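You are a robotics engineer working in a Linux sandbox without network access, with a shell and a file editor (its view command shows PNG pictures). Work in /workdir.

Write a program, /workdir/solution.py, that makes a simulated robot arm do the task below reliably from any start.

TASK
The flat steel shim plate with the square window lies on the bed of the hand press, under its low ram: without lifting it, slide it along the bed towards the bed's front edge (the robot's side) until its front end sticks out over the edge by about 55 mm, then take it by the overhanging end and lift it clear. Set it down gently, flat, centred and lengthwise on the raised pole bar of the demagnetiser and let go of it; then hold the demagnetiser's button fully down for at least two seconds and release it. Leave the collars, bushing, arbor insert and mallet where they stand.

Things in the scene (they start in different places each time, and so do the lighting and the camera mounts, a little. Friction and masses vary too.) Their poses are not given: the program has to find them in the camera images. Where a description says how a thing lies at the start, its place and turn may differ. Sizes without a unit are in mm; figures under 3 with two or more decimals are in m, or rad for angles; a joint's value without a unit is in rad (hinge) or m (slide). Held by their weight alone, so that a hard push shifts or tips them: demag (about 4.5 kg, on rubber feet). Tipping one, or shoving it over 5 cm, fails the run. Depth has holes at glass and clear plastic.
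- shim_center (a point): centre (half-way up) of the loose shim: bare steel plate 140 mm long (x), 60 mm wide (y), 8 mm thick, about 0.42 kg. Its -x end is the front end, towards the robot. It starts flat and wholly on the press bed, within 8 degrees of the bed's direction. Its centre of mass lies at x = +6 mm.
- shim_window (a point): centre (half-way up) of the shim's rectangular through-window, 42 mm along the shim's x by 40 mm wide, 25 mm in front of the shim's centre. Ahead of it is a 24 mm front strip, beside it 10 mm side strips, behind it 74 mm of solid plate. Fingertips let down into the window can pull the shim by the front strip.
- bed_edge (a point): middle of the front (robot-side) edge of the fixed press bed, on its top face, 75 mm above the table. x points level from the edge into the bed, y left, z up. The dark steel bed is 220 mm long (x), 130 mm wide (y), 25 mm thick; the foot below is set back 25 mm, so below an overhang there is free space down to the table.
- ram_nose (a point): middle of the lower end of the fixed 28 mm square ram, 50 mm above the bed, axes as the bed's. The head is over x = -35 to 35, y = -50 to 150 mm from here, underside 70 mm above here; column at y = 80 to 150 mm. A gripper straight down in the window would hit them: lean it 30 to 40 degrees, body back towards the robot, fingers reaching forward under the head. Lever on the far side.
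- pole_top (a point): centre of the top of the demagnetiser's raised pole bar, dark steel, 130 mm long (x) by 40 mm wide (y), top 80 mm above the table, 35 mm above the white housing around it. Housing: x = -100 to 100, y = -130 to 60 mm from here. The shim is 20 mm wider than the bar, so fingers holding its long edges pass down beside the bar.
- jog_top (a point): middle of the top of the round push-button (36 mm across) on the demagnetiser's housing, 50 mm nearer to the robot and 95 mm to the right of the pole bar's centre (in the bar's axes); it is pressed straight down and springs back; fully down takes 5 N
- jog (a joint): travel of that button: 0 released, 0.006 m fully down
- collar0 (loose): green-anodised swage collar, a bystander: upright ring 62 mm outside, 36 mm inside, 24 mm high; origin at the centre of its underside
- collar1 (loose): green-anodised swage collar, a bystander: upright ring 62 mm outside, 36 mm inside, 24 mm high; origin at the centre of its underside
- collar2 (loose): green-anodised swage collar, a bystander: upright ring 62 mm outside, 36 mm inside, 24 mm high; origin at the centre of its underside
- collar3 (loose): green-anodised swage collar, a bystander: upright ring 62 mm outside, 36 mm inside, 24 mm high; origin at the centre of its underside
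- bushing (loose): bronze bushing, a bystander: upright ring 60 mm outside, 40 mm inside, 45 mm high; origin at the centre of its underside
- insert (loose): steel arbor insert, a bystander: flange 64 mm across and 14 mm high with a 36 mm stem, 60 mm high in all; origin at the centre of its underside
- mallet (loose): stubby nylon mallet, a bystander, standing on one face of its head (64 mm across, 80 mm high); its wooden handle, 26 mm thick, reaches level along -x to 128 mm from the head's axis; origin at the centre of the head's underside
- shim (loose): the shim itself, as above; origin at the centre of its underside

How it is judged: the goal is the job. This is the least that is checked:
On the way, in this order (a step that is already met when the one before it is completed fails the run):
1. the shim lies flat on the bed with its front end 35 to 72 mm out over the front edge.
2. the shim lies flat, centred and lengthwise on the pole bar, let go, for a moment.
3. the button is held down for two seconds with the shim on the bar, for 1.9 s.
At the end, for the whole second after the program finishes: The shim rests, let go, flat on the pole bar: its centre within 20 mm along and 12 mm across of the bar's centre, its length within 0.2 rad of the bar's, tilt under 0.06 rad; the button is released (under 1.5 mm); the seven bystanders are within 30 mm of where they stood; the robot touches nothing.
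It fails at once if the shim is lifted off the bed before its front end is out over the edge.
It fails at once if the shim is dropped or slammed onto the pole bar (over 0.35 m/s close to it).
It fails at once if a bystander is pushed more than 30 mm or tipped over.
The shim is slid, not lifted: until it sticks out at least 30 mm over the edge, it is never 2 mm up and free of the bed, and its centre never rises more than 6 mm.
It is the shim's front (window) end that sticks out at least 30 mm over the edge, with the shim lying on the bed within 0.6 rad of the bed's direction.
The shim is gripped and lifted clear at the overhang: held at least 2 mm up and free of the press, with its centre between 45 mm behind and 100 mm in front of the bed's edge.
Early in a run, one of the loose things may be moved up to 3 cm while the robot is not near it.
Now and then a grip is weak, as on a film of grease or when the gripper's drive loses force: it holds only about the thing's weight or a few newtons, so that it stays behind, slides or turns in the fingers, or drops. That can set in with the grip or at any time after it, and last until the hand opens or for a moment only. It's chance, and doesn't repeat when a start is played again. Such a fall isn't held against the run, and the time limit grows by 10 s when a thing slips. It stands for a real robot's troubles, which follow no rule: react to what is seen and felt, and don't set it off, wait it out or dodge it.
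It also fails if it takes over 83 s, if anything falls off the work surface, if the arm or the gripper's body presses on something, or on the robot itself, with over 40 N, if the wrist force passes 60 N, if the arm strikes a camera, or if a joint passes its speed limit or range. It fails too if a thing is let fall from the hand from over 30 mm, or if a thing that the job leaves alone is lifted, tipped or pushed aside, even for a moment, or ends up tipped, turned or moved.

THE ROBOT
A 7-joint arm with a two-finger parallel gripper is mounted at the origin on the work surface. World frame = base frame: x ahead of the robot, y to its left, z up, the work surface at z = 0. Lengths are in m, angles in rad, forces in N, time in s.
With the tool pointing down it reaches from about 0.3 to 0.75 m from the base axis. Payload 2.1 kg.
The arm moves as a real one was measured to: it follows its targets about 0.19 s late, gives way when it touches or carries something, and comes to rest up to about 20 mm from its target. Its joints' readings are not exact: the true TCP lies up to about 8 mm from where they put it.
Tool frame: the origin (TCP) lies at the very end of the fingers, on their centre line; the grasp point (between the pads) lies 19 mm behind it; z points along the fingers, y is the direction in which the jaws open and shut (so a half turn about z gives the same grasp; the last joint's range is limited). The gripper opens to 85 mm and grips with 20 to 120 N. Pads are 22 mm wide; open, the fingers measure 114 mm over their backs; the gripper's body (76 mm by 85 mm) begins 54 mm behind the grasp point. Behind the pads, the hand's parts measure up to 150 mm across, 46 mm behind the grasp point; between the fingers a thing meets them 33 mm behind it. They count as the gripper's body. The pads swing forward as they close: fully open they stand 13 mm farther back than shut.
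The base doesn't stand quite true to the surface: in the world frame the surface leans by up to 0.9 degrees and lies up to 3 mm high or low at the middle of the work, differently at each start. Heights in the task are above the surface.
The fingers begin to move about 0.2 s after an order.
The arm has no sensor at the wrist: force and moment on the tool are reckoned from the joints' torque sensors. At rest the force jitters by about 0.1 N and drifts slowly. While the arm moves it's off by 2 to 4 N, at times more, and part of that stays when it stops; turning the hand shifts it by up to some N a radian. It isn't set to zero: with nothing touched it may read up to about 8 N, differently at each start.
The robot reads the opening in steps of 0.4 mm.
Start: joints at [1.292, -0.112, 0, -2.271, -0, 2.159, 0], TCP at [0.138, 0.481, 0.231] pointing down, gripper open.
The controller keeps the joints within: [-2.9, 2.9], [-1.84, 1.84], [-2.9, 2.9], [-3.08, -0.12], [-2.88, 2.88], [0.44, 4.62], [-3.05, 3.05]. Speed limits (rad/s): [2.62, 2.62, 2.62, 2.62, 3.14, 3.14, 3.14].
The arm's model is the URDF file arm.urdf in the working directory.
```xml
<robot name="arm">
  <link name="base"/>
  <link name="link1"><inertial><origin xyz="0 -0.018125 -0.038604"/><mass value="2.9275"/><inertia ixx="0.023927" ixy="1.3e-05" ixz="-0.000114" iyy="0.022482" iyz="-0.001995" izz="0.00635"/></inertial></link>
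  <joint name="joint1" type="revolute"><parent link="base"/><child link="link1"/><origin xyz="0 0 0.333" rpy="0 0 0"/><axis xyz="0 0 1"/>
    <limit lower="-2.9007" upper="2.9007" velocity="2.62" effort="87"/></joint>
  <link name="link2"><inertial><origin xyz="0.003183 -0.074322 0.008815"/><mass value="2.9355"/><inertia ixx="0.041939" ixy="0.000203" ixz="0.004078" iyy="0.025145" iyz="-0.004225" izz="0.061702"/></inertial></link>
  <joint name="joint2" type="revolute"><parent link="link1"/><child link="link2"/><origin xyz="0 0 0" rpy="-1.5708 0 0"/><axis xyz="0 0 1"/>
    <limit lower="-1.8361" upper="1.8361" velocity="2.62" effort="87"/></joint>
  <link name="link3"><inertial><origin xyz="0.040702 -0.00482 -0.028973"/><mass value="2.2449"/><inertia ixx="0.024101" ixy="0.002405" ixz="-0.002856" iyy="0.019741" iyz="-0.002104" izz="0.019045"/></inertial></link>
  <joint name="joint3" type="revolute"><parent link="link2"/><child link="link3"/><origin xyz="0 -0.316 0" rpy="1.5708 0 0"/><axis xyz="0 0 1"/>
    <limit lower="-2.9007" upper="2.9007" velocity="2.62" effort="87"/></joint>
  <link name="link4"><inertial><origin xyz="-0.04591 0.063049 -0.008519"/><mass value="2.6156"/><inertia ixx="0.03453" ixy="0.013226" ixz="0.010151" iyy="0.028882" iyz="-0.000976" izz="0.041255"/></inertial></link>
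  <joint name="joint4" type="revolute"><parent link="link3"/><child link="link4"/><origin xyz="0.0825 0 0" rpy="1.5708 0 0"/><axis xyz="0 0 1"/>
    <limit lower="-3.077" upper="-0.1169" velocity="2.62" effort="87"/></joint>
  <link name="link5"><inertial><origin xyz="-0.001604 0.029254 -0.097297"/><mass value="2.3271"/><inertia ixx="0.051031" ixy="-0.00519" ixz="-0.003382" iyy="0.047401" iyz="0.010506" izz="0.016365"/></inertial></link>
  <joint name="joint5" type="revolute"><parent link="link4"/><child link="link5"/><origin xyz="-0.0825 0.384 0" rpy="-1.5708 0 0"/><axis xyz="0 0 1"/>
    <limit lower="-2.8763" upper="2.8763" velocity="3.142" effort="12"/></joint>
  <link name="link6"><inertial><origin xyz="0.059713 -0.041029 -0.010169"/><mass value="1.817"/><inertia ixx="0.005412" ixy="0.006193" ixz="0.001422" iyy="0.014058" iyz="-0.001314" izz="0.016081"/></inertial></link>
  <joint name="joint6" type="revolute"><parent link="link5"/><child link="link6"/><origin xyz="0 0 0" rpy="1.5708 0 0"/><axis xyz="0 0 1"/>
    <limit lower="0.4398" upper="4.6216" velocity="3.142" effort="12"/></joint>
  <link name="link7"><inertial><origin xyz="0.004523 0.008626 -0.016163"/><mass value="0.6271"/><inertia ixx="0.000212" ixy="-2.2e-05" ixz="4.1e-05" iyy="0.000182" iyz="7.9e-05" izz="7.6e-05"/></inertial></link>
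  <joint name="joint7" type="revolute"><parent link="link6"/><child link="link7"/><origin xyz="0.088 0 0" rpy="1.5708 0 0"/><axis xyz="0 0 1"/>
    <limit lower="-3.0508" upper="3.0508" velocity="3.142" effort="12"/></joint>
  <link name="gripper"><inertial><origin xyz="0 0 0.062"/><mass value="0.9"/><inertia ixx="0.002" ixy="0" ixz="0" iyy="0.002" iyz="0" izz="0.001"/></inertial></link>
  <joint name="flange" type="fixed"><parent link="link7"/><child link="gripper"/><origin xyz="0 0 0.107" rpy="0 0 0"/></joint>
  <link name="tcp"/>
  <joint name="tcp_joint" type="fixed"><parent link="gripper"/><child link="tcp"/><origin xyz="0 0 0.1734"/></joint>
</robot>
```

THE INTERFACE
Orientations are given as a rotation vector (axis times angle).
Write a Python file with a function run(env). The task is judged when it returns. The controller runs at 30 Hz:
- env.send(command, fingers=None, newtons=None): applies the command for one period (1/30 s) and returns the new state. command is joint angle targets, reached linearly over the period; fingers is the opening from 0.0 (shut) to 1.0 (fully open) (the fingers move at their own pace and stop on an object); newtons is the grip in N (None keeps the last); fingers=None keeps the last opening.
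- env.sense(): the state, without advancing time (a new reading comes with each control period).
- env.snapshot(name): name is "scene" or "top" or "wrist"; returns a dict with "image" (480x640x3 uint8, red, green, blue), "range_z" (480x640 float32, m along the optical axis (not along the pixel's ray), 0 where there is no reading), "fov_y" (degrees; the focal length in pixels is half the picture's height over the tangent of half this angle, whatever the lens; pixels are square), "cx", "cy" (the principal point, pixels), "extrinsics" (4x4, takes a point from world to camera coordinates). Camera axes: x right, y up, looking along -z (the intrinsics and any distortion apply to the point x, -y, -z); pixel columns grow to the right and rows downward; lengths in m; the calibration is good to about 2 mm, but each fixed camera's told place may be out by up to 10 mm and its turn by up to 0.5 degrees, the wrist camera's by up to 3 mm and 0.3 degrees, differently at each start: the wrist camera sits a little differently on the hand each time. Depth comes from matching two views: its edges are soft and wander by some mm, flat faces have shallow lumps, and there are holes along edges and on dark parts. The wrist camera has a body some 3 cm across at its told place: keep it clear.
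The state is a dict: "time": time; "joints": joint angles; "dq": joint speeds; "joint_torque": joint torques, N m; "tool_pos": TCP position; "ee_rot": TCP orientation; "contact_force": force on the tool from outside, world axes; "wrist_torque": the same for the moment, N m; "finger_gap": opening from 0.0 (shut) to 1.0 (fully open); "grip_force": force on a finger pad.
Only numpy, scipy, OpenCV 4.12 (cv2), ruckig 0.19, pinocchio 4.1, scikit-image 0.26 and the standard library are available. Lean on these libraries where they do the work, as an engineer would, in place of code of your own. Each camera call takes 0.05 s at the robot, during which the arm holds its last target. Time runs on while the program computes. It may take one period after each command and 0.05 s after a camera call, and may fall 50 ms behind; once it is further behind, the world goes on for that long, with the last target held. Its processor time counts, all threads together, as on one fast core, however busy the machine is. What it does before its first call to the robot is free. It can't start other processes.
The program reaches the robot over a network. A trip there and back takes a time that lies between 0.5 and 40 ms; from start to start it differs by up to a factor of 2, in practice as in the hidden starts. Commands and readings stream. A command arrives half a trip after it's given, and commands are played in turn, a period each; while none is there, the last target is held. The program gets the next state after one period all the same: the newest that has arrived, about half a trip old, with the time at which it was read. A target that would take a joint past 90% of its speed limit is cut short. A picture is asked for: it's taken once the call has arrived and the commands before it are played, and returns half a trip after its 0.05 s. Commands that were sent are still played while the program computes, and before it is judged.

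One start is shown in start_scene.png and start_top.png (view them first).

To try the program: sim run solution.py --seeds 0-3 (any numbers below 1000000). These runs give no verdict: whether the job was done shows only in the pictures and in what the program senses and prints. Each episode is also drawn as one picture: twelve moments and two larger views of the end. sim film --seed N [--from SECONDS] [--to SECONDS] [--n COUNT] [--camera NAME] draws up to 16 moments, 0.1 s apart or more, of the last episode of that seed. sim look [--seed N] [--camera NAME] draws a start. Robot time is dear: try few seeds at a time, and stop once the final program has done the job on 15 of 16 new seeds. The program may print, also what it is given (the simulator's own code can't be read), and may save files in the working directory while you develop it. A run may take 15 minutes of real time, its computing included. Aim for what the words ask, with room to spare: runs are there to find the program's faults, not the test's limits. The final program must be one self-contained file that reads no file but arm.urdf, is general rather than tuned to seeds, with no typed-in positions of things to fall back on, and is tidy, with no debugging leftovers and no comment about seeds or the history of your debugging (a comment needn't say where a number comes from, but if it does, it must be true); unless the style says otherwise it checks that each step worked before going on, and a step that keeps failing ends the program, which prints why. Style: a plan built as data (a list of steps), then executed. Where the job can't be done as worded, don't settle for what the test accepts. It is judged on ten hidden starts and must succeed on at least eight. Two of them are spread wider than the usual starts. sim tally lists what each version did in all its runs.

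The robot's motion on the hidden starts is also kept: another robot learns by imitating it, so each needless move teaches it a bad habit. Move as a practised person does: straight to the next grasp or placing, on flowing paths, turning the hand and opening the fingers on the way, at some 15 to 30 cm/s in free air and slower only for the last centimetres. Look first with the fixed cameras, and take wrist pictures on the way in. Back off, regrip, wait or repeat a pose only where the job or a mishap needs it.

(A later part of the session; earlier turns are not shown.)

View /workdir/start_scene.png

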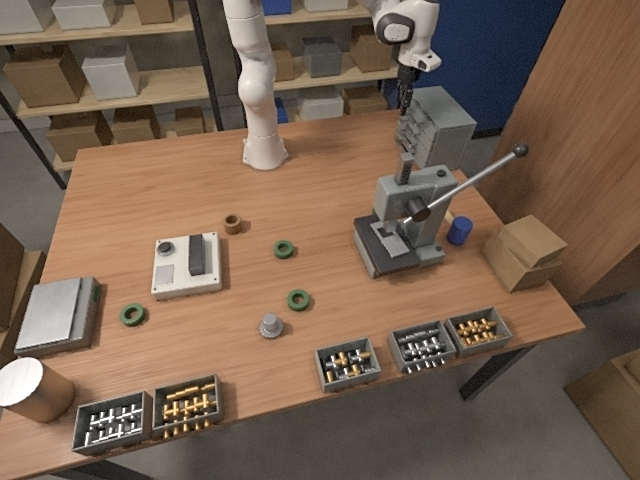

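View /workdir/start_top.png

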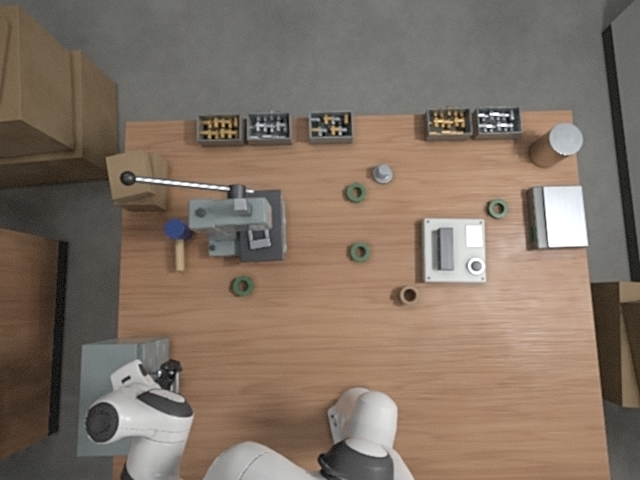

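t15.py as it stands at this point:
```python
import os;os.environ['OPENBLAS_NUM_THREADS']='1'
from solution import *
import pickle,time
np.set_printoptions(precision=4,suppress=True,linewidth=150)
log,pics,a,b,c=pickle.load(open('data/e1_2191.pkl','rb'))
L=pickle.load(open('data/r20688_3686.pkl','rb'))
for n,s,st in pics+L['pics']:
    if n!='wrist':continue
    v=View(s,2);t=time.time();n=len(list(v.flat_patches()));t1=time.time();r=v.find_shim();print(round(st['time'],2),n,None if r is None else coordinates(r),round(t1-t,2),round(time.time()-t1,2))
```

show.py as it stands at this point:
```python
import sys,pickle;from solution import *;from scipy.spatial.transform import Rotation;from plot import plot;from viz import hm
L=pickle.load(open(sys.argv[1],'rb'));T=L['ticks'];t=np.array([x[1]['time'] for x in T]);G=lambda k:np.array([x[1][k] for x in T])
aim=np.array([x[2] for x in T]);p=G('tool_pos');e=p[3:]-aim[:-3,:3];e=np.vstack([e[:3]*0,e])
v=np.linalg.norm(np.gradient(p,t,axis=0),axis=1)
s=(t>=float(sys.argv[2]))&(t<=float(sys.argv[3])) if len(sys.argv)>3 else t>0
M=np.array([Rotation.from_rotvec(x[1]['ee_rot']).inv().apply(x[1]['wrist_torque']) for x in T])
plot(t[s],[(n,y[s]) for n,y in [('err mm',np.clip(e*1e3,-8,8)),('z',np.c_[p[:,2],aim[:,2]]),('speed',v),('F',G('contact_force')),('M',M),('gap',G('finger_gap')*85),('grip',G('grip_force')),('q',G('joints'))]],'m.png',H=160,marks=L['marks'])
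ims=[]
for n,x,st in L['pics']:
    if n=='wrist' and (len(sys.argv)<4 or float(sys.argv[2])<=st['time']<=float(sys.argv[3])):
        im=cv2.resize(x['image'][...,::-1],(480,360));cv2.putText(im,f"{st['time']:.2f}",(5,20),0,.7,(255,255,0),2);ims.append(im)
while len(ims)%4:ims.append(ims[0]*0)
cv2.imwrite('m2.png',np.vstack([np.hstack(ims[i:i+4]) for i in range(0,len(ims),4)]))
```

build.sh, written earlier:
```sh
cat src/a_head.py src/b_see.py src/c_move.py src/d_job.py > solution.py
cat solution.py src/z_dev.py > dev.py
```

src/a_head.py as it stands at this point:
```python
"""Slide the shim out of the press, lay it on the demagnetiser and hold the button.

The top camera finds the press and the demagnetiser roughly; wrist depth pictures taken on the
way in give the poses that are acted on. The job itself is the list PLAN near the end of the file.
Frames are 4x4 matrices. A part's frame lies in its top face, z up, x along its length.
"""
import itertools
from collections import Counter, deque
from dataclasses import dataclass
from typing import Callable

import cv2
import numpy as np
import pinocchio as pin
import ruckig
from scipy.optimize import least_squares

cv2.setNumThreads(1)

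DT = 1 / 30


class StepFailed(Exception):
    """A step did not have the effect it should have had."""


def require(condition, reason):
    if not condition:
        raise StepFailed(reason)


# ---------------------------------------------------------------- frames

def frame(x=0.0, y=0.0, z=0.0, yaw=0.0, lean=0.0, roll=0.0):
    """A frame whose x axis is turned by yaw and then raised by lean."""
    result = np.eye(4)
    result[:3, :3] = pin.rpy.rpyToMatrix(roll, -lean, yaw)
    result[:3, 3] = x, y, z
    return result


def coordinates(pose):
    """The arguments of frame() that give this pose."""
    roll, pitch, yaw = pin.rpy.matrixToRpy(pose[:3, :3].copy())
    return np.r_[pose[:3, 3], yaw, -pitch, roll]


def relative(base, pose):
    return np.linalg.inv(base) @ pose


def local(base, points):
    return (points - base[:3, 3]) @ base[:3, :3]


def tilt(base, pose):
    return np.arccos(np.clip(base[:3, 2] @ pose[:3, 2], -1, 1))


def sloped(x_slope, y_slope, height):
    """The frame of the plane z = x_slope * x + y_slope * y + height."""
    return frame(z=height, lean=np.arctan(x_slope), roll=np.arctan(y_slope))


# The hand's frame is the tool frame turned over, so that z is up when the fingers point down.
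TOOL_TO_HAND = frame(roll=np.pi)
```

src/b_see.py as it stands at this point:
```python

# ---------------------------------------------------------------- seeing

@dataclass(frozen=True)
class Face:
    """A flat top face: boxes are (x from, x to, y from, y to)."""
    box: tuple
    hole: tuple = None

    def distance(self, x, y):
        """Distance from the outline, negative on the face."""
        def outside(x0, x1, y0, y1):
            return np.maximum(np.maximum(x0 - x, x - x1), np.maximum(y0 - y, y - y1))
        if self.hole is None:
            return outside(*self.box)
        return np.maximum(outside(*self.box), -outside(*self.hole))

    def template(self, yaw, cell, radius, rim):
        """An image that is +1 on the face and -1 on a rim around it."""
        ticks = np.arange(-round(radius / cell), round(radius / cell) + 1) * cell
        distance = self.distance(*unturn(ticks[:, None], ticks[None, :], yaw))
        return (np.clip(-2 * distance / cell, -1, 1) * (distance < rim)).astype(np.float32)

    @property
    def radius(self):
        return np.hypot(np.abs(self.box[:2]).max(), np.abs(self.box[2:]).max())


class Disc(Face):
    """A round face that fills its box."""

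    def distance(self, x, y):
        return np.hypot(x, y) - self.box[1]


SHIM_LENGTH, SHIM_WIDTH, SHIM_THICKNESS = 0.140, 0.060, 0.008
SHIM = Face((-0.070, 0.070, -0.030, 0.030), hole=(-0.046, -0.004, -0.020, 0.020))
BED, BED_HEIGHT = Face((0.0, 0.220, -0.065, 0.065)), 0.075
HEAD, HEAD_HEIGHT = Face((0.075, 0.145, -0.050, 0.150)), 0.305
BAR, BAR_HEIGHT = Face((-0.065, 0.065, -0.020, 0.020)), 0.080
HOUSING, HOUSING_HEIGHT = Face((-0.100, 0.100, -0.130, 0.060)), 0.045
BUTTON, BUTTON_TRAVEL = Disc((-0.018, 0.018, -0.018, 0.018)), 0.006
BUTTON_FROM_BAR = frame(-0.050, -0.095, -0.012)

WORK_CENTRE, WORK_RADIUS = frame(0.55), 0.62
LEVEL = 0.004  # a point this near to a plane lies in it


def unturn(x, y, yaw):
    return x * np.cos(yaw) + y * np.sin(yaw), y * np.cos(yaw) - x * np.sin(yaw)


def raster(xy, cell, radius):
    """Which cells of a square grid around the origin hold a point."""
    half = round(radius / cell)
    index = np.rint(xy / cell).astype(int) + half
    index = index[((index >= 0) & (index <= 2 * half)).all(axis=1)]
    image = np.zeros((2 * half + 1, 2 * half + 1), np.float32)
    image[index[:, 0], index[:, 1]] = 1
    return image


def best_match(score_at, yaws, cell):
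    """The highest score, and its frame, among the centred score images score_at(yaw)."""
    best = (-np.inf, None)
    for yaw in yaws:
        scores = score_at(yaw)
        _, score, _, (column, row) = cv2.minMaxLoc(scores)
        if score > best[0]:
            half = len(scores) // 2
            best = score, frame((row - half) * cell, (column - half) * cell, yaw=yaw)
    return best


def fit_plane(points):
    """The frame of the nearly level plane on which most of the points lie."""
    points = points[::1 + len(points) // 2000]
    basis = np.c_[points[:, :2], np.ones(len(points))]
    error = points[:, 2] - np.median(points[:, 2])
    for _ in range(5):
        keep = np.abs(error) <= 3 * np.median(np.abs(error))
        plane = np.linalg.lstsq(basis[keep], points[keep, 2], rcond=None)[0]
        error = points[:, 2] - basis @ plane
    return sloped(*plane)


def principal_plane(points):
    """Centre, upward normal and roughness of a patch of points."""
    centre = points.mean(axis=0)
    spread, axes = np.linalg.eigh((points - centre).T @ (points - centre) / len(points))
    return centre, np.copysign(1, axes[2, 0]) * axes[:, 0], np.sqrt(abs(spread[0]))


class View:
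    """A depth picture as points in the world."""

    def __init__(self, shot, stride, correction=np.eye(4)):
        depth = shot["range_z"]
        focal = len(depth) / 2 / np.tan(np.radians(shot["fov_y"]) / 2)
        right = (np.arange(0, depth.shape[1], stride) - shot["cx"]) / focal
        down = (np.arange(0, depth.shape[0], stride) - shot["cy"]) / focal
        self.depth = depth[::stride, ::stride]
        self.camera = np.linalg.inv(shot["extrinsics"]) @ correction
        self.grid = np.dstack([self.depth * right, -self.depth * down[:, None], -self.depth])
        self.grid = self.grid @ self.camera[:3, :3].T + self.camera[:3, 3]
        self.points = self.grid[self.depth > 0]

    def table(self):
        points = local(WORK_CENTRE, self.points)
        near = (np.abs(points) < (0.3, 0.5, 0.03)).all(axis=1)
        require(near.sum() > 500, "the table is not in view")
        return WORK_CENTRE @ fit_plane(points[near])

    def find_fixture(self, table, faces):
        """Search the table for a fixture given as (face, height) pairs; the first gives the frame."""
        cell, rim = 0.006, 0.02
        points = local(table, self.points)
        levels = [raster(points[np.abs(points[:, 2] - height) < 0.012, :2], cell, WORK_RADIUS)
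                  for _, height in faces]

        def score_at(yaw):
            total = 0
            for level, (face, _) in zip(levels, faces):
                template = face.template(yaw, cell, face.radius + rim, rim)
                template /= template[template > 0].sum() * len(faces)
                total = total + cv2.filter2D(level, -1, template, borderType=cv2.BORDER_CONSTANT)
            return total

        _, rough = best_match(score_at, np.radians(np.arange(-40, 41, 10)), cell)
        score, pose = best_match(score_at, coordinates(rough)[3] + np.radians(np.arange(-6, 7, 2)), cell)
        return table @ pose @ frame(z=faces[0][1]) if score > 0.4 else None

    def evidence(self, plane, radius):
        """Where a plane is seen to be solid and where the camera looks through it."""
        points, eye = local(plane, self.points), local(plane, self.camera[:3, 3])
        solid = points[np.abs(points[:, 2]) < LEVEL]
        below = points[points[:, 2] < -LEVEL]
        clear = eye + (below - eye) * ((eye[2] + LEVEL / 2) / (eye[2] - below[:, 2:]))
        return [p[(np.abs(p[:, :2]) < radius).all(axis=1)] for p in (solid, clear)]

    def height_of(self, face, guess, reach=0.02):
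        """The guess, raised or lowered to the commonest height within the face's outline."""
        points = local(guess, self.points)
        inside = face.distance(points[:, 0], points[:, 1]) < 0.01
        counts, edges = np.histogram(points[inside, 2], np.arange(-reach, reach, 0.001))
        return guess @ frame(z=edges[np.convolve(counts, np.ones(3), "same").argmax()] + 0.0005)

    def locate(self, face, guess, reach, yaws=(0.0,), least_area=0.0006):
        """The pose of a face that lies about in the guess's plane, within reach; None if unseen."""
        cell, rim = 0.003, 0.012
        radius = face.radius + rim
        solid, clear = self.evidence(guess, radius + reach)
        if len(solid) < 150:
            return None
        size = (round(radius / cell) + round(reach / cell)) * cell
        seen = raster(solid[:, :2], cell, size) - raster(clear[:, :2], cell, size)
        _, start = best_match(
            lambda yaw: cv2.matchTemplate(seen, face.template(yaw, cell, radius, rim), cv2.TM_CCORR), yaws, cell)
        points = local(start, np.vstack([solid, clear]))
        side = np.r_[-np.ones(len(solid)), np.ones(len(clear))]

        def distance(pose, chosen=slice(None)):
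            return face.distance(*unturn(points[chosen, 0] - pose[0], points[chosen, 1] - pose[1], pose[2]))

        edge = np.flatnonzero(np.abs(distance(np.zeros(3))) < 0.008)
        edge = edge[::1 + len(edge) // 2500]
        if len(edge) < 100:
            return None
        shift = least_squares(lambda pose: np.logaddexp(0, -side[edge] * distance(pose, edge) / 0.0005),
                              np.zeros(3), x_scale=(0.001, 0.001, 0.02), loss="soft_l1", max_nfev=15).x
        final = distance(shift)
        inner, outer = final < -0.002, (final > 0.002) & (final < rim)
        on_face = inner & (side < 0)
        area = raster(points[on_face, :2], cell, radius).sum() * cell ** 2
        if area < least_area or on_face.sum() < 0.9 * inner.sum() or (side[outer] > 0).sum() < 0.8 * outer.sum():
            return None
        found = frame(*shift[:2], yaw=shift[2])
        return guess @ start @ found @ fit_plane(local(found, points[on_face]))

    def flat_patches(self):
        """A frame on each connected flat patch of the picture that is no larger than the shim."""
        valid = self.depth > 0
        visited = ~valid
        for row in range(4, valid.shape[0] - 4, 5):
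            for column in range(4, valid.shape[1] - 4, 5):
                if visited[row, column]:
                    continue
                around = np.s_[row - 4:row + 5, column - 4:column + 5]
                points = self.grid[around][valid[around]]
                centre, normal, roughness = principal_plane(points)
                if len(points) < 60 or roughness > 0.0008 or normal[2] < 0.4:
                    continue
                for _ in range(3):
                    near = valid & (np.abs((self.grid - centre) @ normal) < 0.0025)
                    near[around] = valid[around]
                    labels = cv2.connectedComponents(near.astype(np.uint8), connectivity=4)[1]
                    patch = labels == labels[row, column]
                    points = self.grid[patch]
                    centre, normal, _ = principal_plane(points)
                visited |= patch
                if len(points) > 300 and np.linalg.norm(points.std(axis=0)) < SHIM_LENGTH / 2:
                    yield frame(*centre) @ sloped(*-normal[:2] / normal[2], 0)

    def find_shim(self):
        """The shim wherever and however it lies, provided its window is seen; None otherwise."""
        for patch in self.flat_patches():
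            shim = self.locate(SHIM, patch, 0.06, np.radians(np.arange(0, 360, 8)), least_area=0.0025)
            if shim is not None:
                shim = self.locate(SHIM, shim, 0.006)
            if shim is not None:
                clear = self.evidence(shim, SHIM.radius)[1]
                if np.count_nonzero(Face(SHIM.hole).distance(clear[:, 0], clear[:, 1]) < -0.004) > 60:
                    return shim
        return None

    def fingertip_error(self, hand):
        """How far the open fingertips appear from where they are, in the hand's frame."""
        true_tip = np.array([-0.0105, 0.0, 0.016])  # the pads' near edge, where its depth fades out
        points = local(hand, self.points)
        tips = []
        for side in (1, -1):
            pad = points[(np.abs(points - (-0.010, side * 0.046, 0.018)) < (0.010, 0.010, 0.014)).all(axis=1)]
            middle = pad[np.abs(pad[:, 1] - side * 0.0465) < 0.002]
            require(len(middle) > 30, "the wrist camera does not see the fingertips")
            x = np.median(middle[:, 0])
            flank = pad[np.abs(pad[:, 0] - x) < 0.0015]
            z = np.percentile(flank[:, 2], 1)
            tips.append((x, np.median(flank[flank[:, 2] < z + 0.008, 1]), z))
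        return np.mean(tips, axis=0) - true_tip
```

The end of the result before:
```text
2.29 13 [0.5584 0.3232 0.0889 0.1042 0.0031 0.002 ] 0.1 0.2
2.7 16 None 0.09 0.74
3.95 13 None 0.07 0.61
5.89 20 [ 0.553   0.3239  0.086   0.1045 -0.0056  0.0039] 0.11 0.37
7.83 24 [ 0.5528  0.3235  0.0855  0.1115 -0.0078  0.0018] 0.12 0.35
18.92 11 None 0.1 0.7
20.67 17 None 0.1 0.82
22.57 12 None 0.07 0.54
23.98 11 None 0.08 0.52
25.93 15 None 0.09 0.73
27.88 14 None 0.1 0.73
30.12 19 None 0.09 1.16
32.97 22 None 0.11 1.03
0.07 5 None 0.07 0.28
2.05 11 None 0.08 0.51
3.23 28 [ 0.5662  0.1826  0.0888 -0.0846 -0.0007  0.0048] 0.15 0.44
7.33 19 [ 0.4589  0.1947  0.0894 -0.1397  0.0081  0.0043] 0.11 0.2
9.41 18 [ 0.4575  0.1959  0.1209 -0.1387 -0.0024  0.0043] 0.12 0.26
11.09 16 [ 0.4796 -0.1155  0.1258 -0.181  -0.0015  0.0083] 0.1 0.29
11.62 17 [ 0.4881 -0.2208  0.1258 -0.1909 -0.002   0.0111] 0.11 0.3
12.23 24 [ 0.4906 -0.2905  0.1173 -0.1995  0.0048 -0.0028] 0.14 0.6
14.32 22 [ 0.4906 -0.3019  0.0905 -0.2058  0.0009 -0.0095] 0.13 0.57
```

```bash
cd /workdir; python - <<'E'
s=open('src/a_head.py').read()
s=s.replace("from typing","from functools import lru_cache\nfrom typing")
open('src/a_head.py','w').write(s)
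s=open('src/b_see.py').read()
s=s.replace("    def template(","    @lru_cache(maxsize=256)\n    def template(")
s=s.replace("""                template /= template[template > 0].sum() * len(faces)
""","""                template = template / (template[template > 0].sum() * len(faces))
""")
s=s.replace("""                if len(points) > 300 and np.linalg.norm(points.std(axis=0)) < SHIM_LENGTH / 2:""","""                if len(points) > 300 and 0.012 < np.linalg.norm(points.std(axis=0)) < SHIM_LENGTH / 2:""")
open('src/b_see.py','w').write(s)
E
sh build.sh; python t15.py | cut -c1-100 | head -8; sim run dev.py --seeds 1-4
```

```text
2.29 11 [0.5584 0.3232 0.0889 0.1042 0.0031 0.002 ] 0.1 0.16
2.7 13 None 0.1 0.62
3.95 10 None 0.08 0.48
5.89 17 [ 0.553   0.3239  0.086   0.1045 -0.0056  0.0039] 0.11 0.38
7.83 21 [ 0.5528  0.3235  0.0855  0.1115 -0.0078  0.0018] 0.13 0.32
18.92 8 None 0.09 0.42
20.67 13 None 0.09 0.61
22.57 10 None 0.07 0.46
seed 1: ran (21.02 s, 0.24 s of it while the program computed)
  peaks (forces smoothed over 0.04 s; joint_speed as a share of its limit): {'wrist_N': 13.43, 'joint_speed': 0.39}
  printed:
      bed [444.8, 312.9, 76.1, 7.8, -0.3, 0.1] shim [107.9, -2.4, 8.0, -1.6] tip [72.5 -1.   0.8] twist 0.0
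      overhang 55.0 [15.0, 0.0, 8.0, 0.2]
      bar [468.0, -181.5, 82.4, 0.6, -0.4, -0.8] shim [1.3, -0.3, 8.0, 0.0]
      button [-49.3, -94.2, -13.4] tcp [0.0, -0.3, -7.0]
    Done after 19.6 s.
    data/r20960_4811.pkl
seed 2: ran (20.67 s, 0.29 s of it while the program computed)
  peaks (forces smoothed over 0.04 s; joint_speed as a share of its limit): {'wrist_N': 11.72, 'joint_speed': 0.36}
  printed:
      bed [549.3, 191.4, 75.4, -7.0, 0.4, 0.9] shim [116.2, 5.6, 8.0, -6.5] tip [81.3  9.6  1. ] twist 0.0
      overhang 54.8 [15.2, 10.8, 8.0, -1.4]
      bar [622.7, -219.7, 77.6, -8.5, 0.4, -0.2] shim [0.6, -0.5, 8.0, 0.3]
      button [-49.3, -94.5, -13.5] tcp [0.0, -0.5, -6.2]
    Done after 19.2 s.
    data/r20962_4812.pkl
seed 3: ran (20.77 s, 0.37 s of it while the program computed)
  peaks (forces smoothed over 0.04 s; joint_speed as a share of its limit): {'wrist_N': 12.65, 'joint_speed': 0.63}
  printed:
      bed [479.2, 95.4, 71.3, 1.4, 1.0, 0.3] shim [101.2, -1.7, 8.0, -5.1] tip [66.4  1.6  0.8] twist -0.01
      overhang 56.2 [13.8, 0.5, 8.0, -0.7]
      bar [529.9, -168.3, 77.9, 0.0, 1.1, -0.6] shim [0.4, 0.3, 8.0, 0.4]
      button [-49.6, -94.4, -13.5] tcp [-0.1, -0.4, -7.1]
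    Done after 19.3 s.
    data/r20958_4817.pkl
seed 4: ran (35.7 s, 2.39 s of it while the program computed)
  peaks (forces smoothed over 0.04 s; joint_speed as a share of its limit): {'wrist_N': 55.98, 'joint_speed': 0.34}
  printed:
      bed [521.8, 282.1, 77.5, -7.0, 0.0, -0.2] shim [116.9, -3.2, 8.0, -5.0] tip [81.6  0.1  1.2] twist 0.0
      overhang 54.7 [15.3, 1.5, 8.0, -0.5]
    14.2 s: could not set the shim on the bar: the shim did not come down on the bar
      shim [689.4, -211.3, 91.6, -0.5, -0.2, -1.1] grip [-185.8, 494.8, -16.9, -7.0, 12.4, 0.7]
      button [-49.3, -93.8, -13.6] tcp [1.2, -2.3, 0.8]
    23.8 s: could not hold the button down: the button did not stay down (12 N at -1 mm)
      shim [674.9, -301.0, 65.5, 6.3, -2.7, -19.2] grip [-3.0, 0.0, -8.6, 0.0, 12.0, 0.0]
    27.0 s: could not grip the shim: the fingers landed on something
      shim [676.3, -295.2, 67.0, 1.7, -0.3, -22.0] grip [6.0, 0.0, -11.0, 0.0, -0.0, 0.0]
    29.9 s: could not grip the shim: the shim slipped out of the fingers
      shim [679.5, -301.9, 68.1, -2.5, -0.4, -22.9] grip [-4.0, 0.0, -11.0, 0.0, -0.0, 0.0]
    33.2 s: could not grip the shim: the fingers landed on something
      shim [679.0, -302.3, 67.6, -2.7, -0.3, -22.9] grip [6.0, 0.0, -11.0, 0.0, 0.0, -0.0]
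    34.2 s: could not grip the shim: the fingers landed on something
    Giving up: this step has failed 4 times.
    data/r20988_4813.pkl
seed 1 drawn, picture: /workdir/pics/film_13_1.png
seed 2 drawn, picture: /workdir/pics/film_13_2.png
seed 3 drawn, picture: /workdir/pics/film_13_3.png
seed 4 drawn, picture: /workdir/pics/film_13_4.png
4 run
```

```bash
cd /workdir; python show.py data/r20988_4813.pkl 9 36
```

View /workdir/m.png

View /workdir/m2.png

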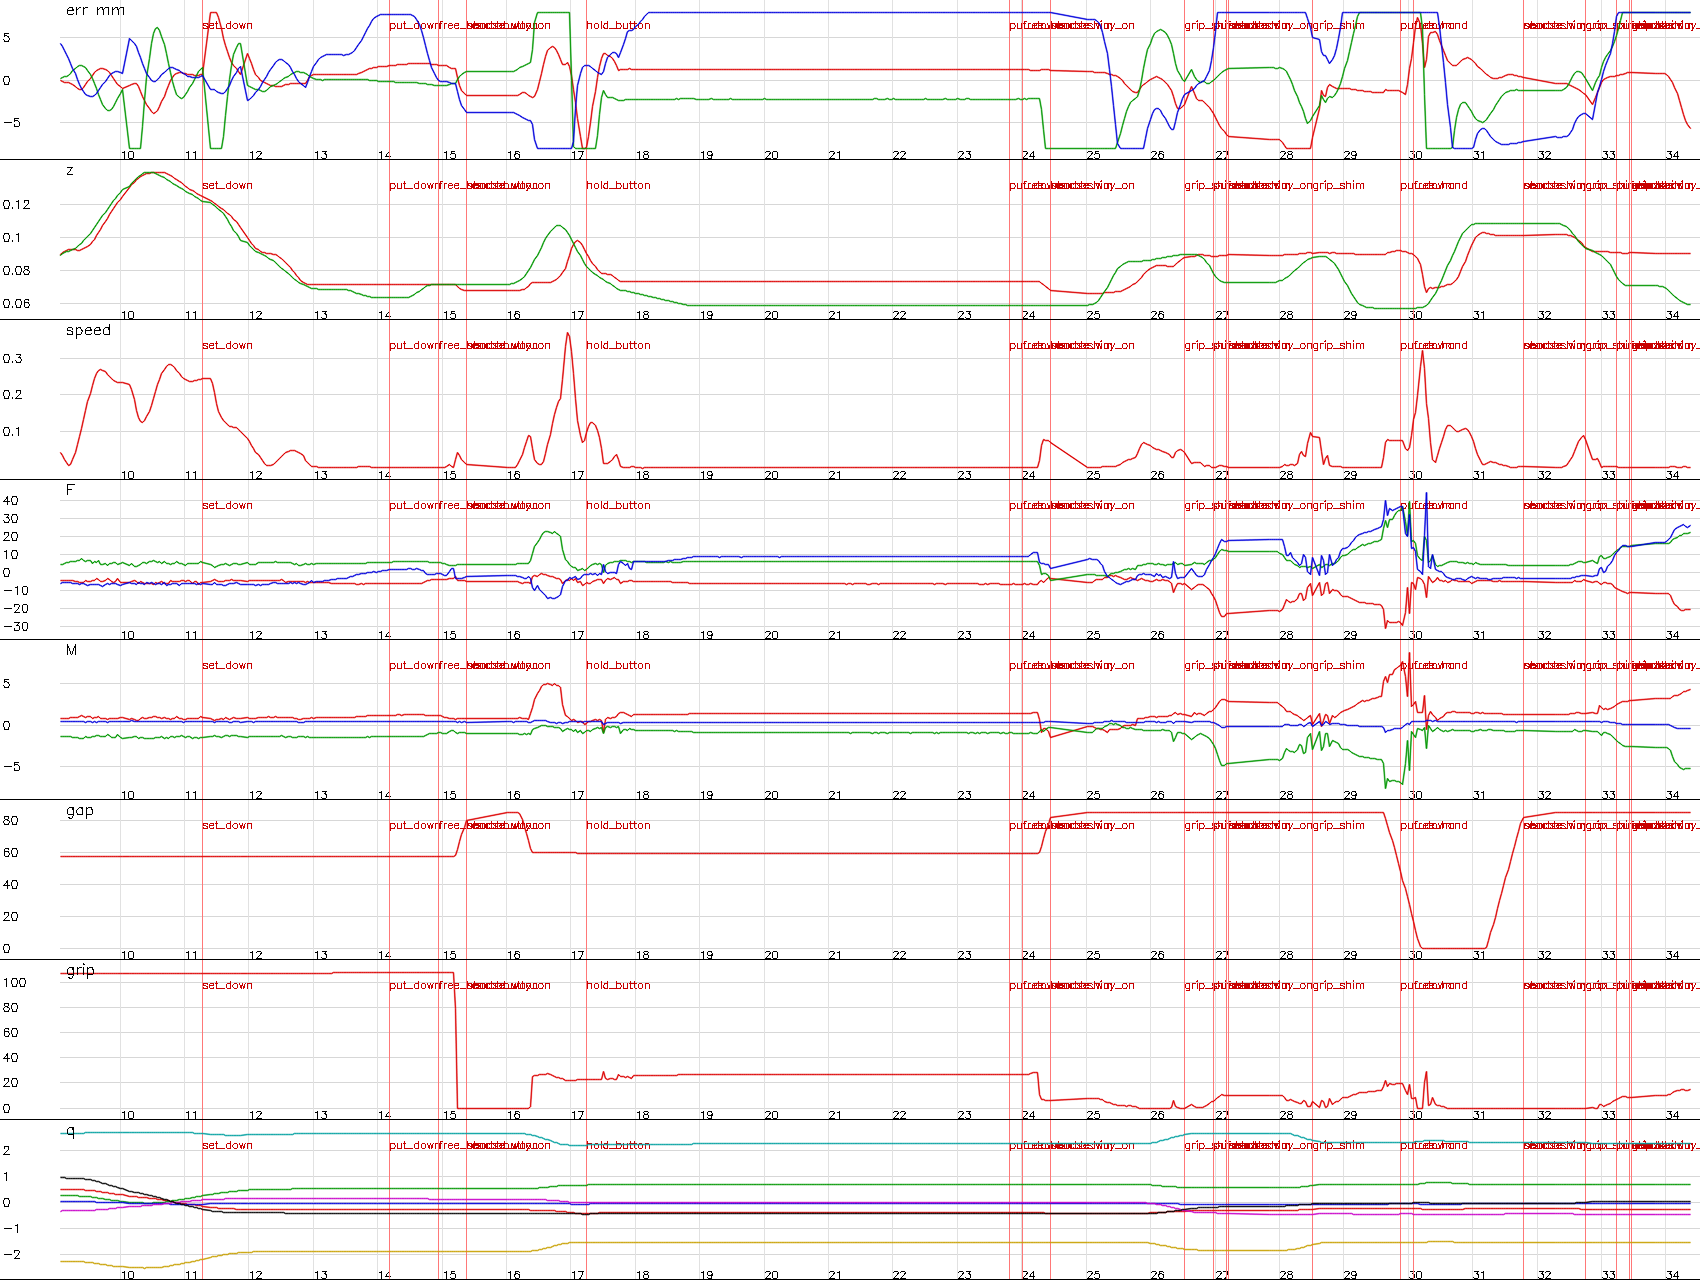

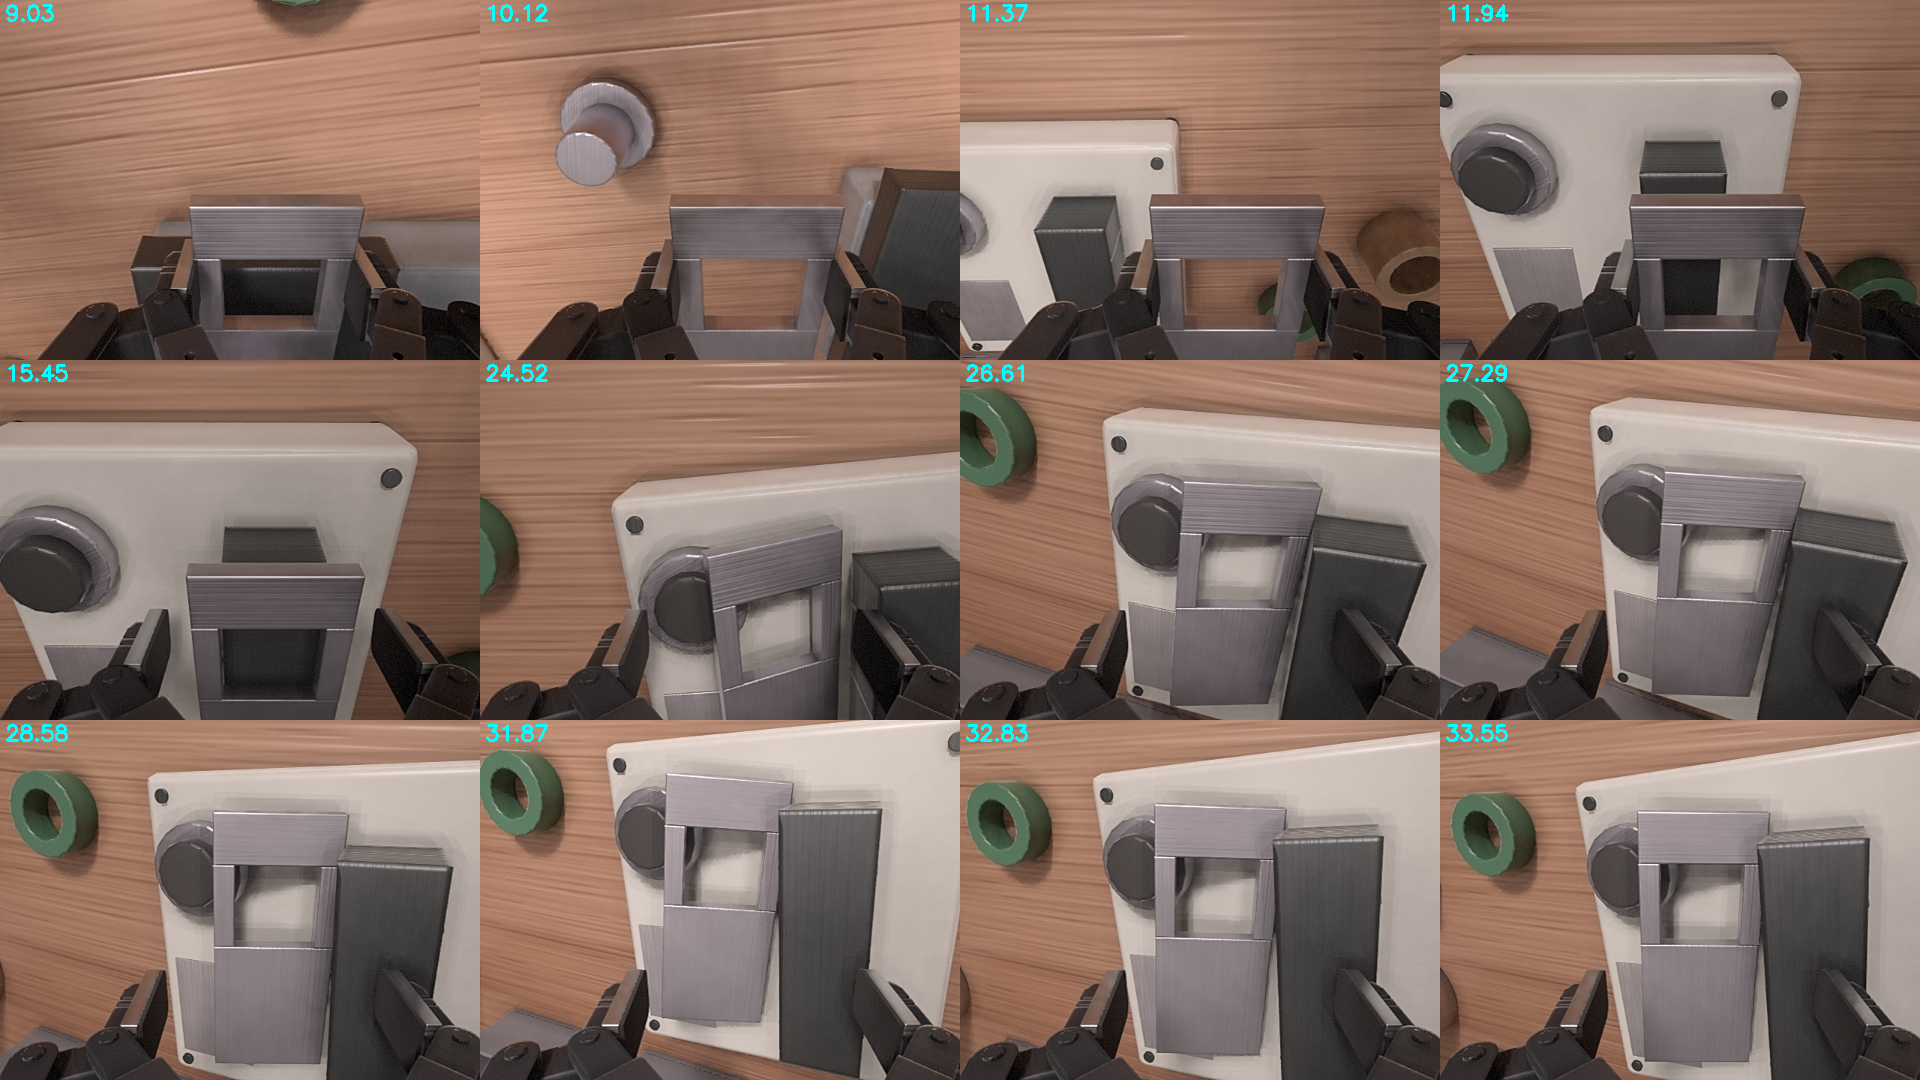

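```bash
cd /workdir; cat > src/c_move.py <<'E'

# ---------------------------------------------------------------- moving

class Stroke:
    """A straight, jerk-limited change of the hand's coordinates. Overlapping strokes add up."""
    TURNING_RADIUS = 0.25  # turning by a radian counts as this many metres

    def __init__(self, change, speed, acceleration, braking, duration):
        length = max(np.linalg.norm(change[:3]), self.TURNING_RADIUS * np.linalg.norm(change[3:]), 1e-4)
        request = ruckig.InputParameter(1)
        request.target_position = [length]
        request.max_velocity = [speed]
        request.max_acceleration, request.min_acceleration = [acceleration], [-braking]
        request.max_jerk = [6 * acceleration]
        request.minimum_duration = duration
        self.profile = ruckig.Trajectory(1)
        ruckig.Ruckig(1).calculate(request, self.profile)
        self.change, self.length, self.left = change, length, self.profile.duration

    def advance(self, seconds):
        """Move on in time and return the part of the change that is still to come."""
        self.left = max(self.left - seconds, 0.0)
        done = self.profile.at_time(self.profile.duration - self.left)[0][0]
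        return self.change * (1 - done / self.length)


class Arm:
    """Follows strokes, making up for the lag, friction and sag of the compliant arm."""
    # Impedance and friction, fitted to a recorded motion.
    JOINT_STIFFNESS = np.diag([37.0, 27.0, 50.0, 20.0, 38.0, 30.0, 7.6])
    JOINT_DAMPING = np.diag([4.6, 5.9, 5.2, 4.6, 3.7, 2.3, 0.8])
    FLANGE_STIFFNESS = np.diag([340.0] * 3 + [15.8] * 3)
    FLANGE_DAMPING = np.diag([30.0] * 3 + [2.0] * 3)
    FRICTION = np.array([0.72, 0.92, 0.72, 0.80, 0.76, 1.03, 0.38])
    LAG = 4  # periods from a command to the reading that shows it
    PICTURE_PAUSE = 0.075
    MAX_JOINT_SPEED = 1.6
    MOBILITY = np.array([1, 1, 0.3, 1, 2, 2, 2])  # how readily each joint is used
    MAX_GAP = 0.085
    GRIP, LIGHT_GRIP = 100.0, 20.0
    COLLISION = 24.0

    def __init__(self, env):
        self.env = env
        self.model = pin.buildModelFromUrdf("arm.urdf")
        self.data = self.model.createData()
        self.tcp, self.flange = self.model.getFrameId("tcp"), self.model.getFrameId("gripper")
        self.low, self.high = self.model.lowerPositionLimit + 0.04, self.model.upperPositionLimit - 0.04
        self.state = env.sense()
        self.forces = deque([self.state["contact_force"]] * 12, maxlen=12)
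        self.unloaded = self.steady_force()  # the force that is read with nothing touched
        self.opening, self.grip, self.load = self.MAX_GAP, self.GRIP, 0.0
        self.blind, self.colliding = 0, False
        self.give_way()

    def give_way(self):
        """Take the pose that the arm is in as its goal."""
        self.joints, self.joint_speed = np.array(self.state["joints"]), np.zeros(7)
        self.history = deque([self.joints] * self.LAG, maxlen=self.LAG)
        self.goal = coordinates(self.hand)
        self.aim, self.velocity, self.pace, self.strokes = self.goal.copy(), np.zeros(6), 1.0, []
        self.error, self.integral, self.friction = np.zeros((3, 7))
        self.pressing = False

    def hand_at(self, joints):
        pin.framesForwardKinematics(self.model, self.data, np.asarray(joints))
        return self.data.oMf[self.tcp].homogeneous @ TOOL_TO_HAND

    def jacobian(self, joints, frame_id):
        return pin.computeFrameJacobian(self.model, self.data, joints, frame_id, pin.LOCAL_WORLD_ALIGNED)

    @property
    def hand(self):
        return self.hand_at(self.state["joints"])

    @property
    def gap(self):
        return self.state["finger_gap"] * self.MAX_GAP

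    @property
    def force(self):
        return self.state["contact_force"]

    @property
    def time_left(self):
        return max((stroke.left for stroke in self.strokes), default=0.0)

    def steady_force(self):
        return np.median(self.forces, axis=0)

    def shortfall(self):
        """From where the hand is to where it should be by now."""
        return (self.hand_at(self.history[0]) - self.hand)[:3, 3]

    def solve(self, pose, freedom):
        """The joints nearest to the last ones for a pose, eased off their limits and to an upright elbow."""
        joints, margin = self.joints, 0.15
        posture = 4 * (np.maximum(self.low + margin - joints, 0) - np.maximum(joints - self.high + margin, 0))
        posture[2] -= joints[2]
        posture *= freedom
        for _ in range(3):
            now, jacobian = self.hand_at(joints), self.jacobian(joints, self.tcp)
            miss = np.r_[pose[:3, 3] - now[:3, 3], pin.log3(pose[:3, :3] @ now[:3, :3].T)]
            spread = self.MOBILITY[:, None] * jacobian.T
            step = np.linalg.solve(jacobian @ spread + 1e-5 * np.eye(6), miss - jacobian @ posture)
            joints = np.clip(joints + np.clip(posture + spread @ step, -0.05, 0.05), self.low, self.high)
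            posture = np.zeros(7)
        return joints

    def command_for(self, joints, speed, acceleration):
        """The target that makes the arm's springs produce this motion."""
        # Feedback rests while the hand presses on something, and just after the pause for a picture.
        self.blind = max(self.blind - 1, 0)
        if not self.pressing and not self.blind:
            self.error = self.history[0] - self.state["joints"]
            self.integral = np.clip(self.integral + 1.6 * DT * np.clip(self.error, -0.006, 0.006), -0.03, 0.03)
        if not self.pressing:
            urge = np.clip((speed + 3.5 * self.error) / 0.01, -1, 1)
            self.friction += 0.6 * (0.95 * self.FRICTION * urge - self.friction)
        flange = self.jacobian(joints, self.flange)
        stiffness = self.JOINT_STIFFNESS + flange.T @ self.FLANGE_STIFFNESS @ flange
        damping = self.JOINT_DAMPING + flange.T @ self.FLANGE_DAMPING @ flange
        torque = (pin.crba(self.model, self.data, joints) @ acceleration + damping @ speed + self.friction
                  + self.jacobian(joints, self.tcp)[2] * self.load)
        command = joints + np.linalg.solve(stiffness, torque) + 0.3 * self.error + self.integral
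        return np.clip(command, self.low - 0.02, self.high + 0.02)

    def tick(self, seconds=DT):
        """Play one control period, in which the strokes move on by the given time."""
        aim = self.goal - sum(stroke.advance(seconds * self.pace) for stroke in self.strokes)
        self.strokes = [stroke for stroke in self.strokes if stroke.left > 0]
        joints = self.solve(frame(*aim), 5 * np.linalg.norm((aim - self.aim)[:3]))
        speed = (joints - self.joints) / seconds
        acceleration = np.clip((speed - self.joint_speed) / seconds, -4, 4)
        headroom = self.MAX_JOINT_SPEED / max(np.abs(speed).max(), 1e-6)
        self.pace = np.clip(self.pace * np.clip(headroom, 0.8, 1.05), 0.2, 1.0)
        self.state = self.env.send(self.command_for(joints, speed, acceleration),
                                   self.opening / self.MAX_GAP, self.grip)
        self.velocity, self.aim, self.joints, self.joint_speed = (aim - self.aim) / seconds, aim, joints, speed
        self.history.append(joints)
        self.watch_force()

    def watch_force(self):
        self.forces.append(self.force)
        excess = np.linalg.norm(self.force - self.unloaded)
        if excess < 8 and not self.pressing and np.abs(self.state["dq"]).max() > 0.05:
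            self.unloaded = self.unloaded + 0.05 * (self.force - self.unloaded)
        if excess > self.COLLISION and not self.colliding:
            self.colliding = True
            self.give_way()
            raise StepFailed("the hand ran into something")
        self.colliding = self.colliding and excess > self.COLLISION / 2

    def head_for(self, pose, speed=0.25, acceleration=0.6, braking=None, duration=None):
        """Start a stroke to a pose, on top of the strokes still under way."""
        goal = coordinates(pose)
        self.strokes.append(Stroke(goal - self.goal, speed, acceleration, braking or acceleration, duration))
        self.goal = goal

    def brake(self, seconds=DT):
        """Give up the strokes under way and slow down to rest."""
        self.strokes, self.goal, velocity = [], self.aim.copy(), self.velocity
        for share in np.linspace(1, 0, round(seconds / DT) + 1)[1:]:
            self.goal = self.goal + velocity * share * DT
            self.tick()

    def run(self, lead=0.0, until=lambda: False):
        """Play the strokes up to lead seconds before their end; True if until() cut them short."""
        while self.time_left > lead:
            self.tick()
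            if until():
                return True
        return False

    def wait(self, seconds, until=lambda: False):
        """Play for a time; True as soon as until() holds."""
        for _ in range(round(seconds / DT)):
            if until():
                return True
            self.tick()
        return until()

    def touch(self, pose, newtons, speed=0.05, braking=0.1):
        """Head for a pose; stop early, and return True, if something pushes the hand up."""
        unloaded = self.steady_force()[2]

        def pushed():
            return self.force[2] - unloaded > newtons

        self.head_for(pose, speed, 0.3, braking)
        touched = self.run(until=pushed) or self.wait(self.LAG * DT, until=pushed)
        if touched:
            self.pressing = True
            self.brake()
        return touched

    def picture(self, camera):
        """Take a picture. The periods on either side make up for the pause, so that the hand flows on."""
        if not self.strokes:
            return self.env.snapshot(camera)
        self.tick(DT + self.PICTURE_PAUSE / 2)
        shot = self.env.snapshot(camera)
        self.blind = self.LAG + 2
        self.tick(DT + self.PICTURE_PAUSE / 2)
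        return shot

E
cat src/a_head.py src/b_see.py src/c_move.py > lib.py; python t11.py
```

View /workdir/m.png

```text
Traceback (most recent call last):
  File "/workdir/t11.py", line 25, in <module>
    L,r,b=trial(s,wide=1.3);print(r,b)
          ~~~~~^^^^^^^^^^^^
  File "/workdir/t11.py", line 13, in trial
    arm.head_for(bed@frame(-.04,0,.15,0,r(20)));arm.run(.9);arm.head_for(bed@frame(.04,0,.045,0,r(33)),.2,.4);arm.run(.8);arm.picture(0);arm.run(.3);arm.picture(0)
                                                                                                                          ~~~~~~~~~~~^^^
  File "/workdir/lib.py", line 500, in picture
    self.tick(DT + self.PICTURE_PAUSE / 2)
    ~~~~~~~~~^^^^^^^^^^^^^^^^^^^^^^^^^^^^^
TypeError: trial.<locals>.tick() takes 0 positional arguments but 1 was given
```

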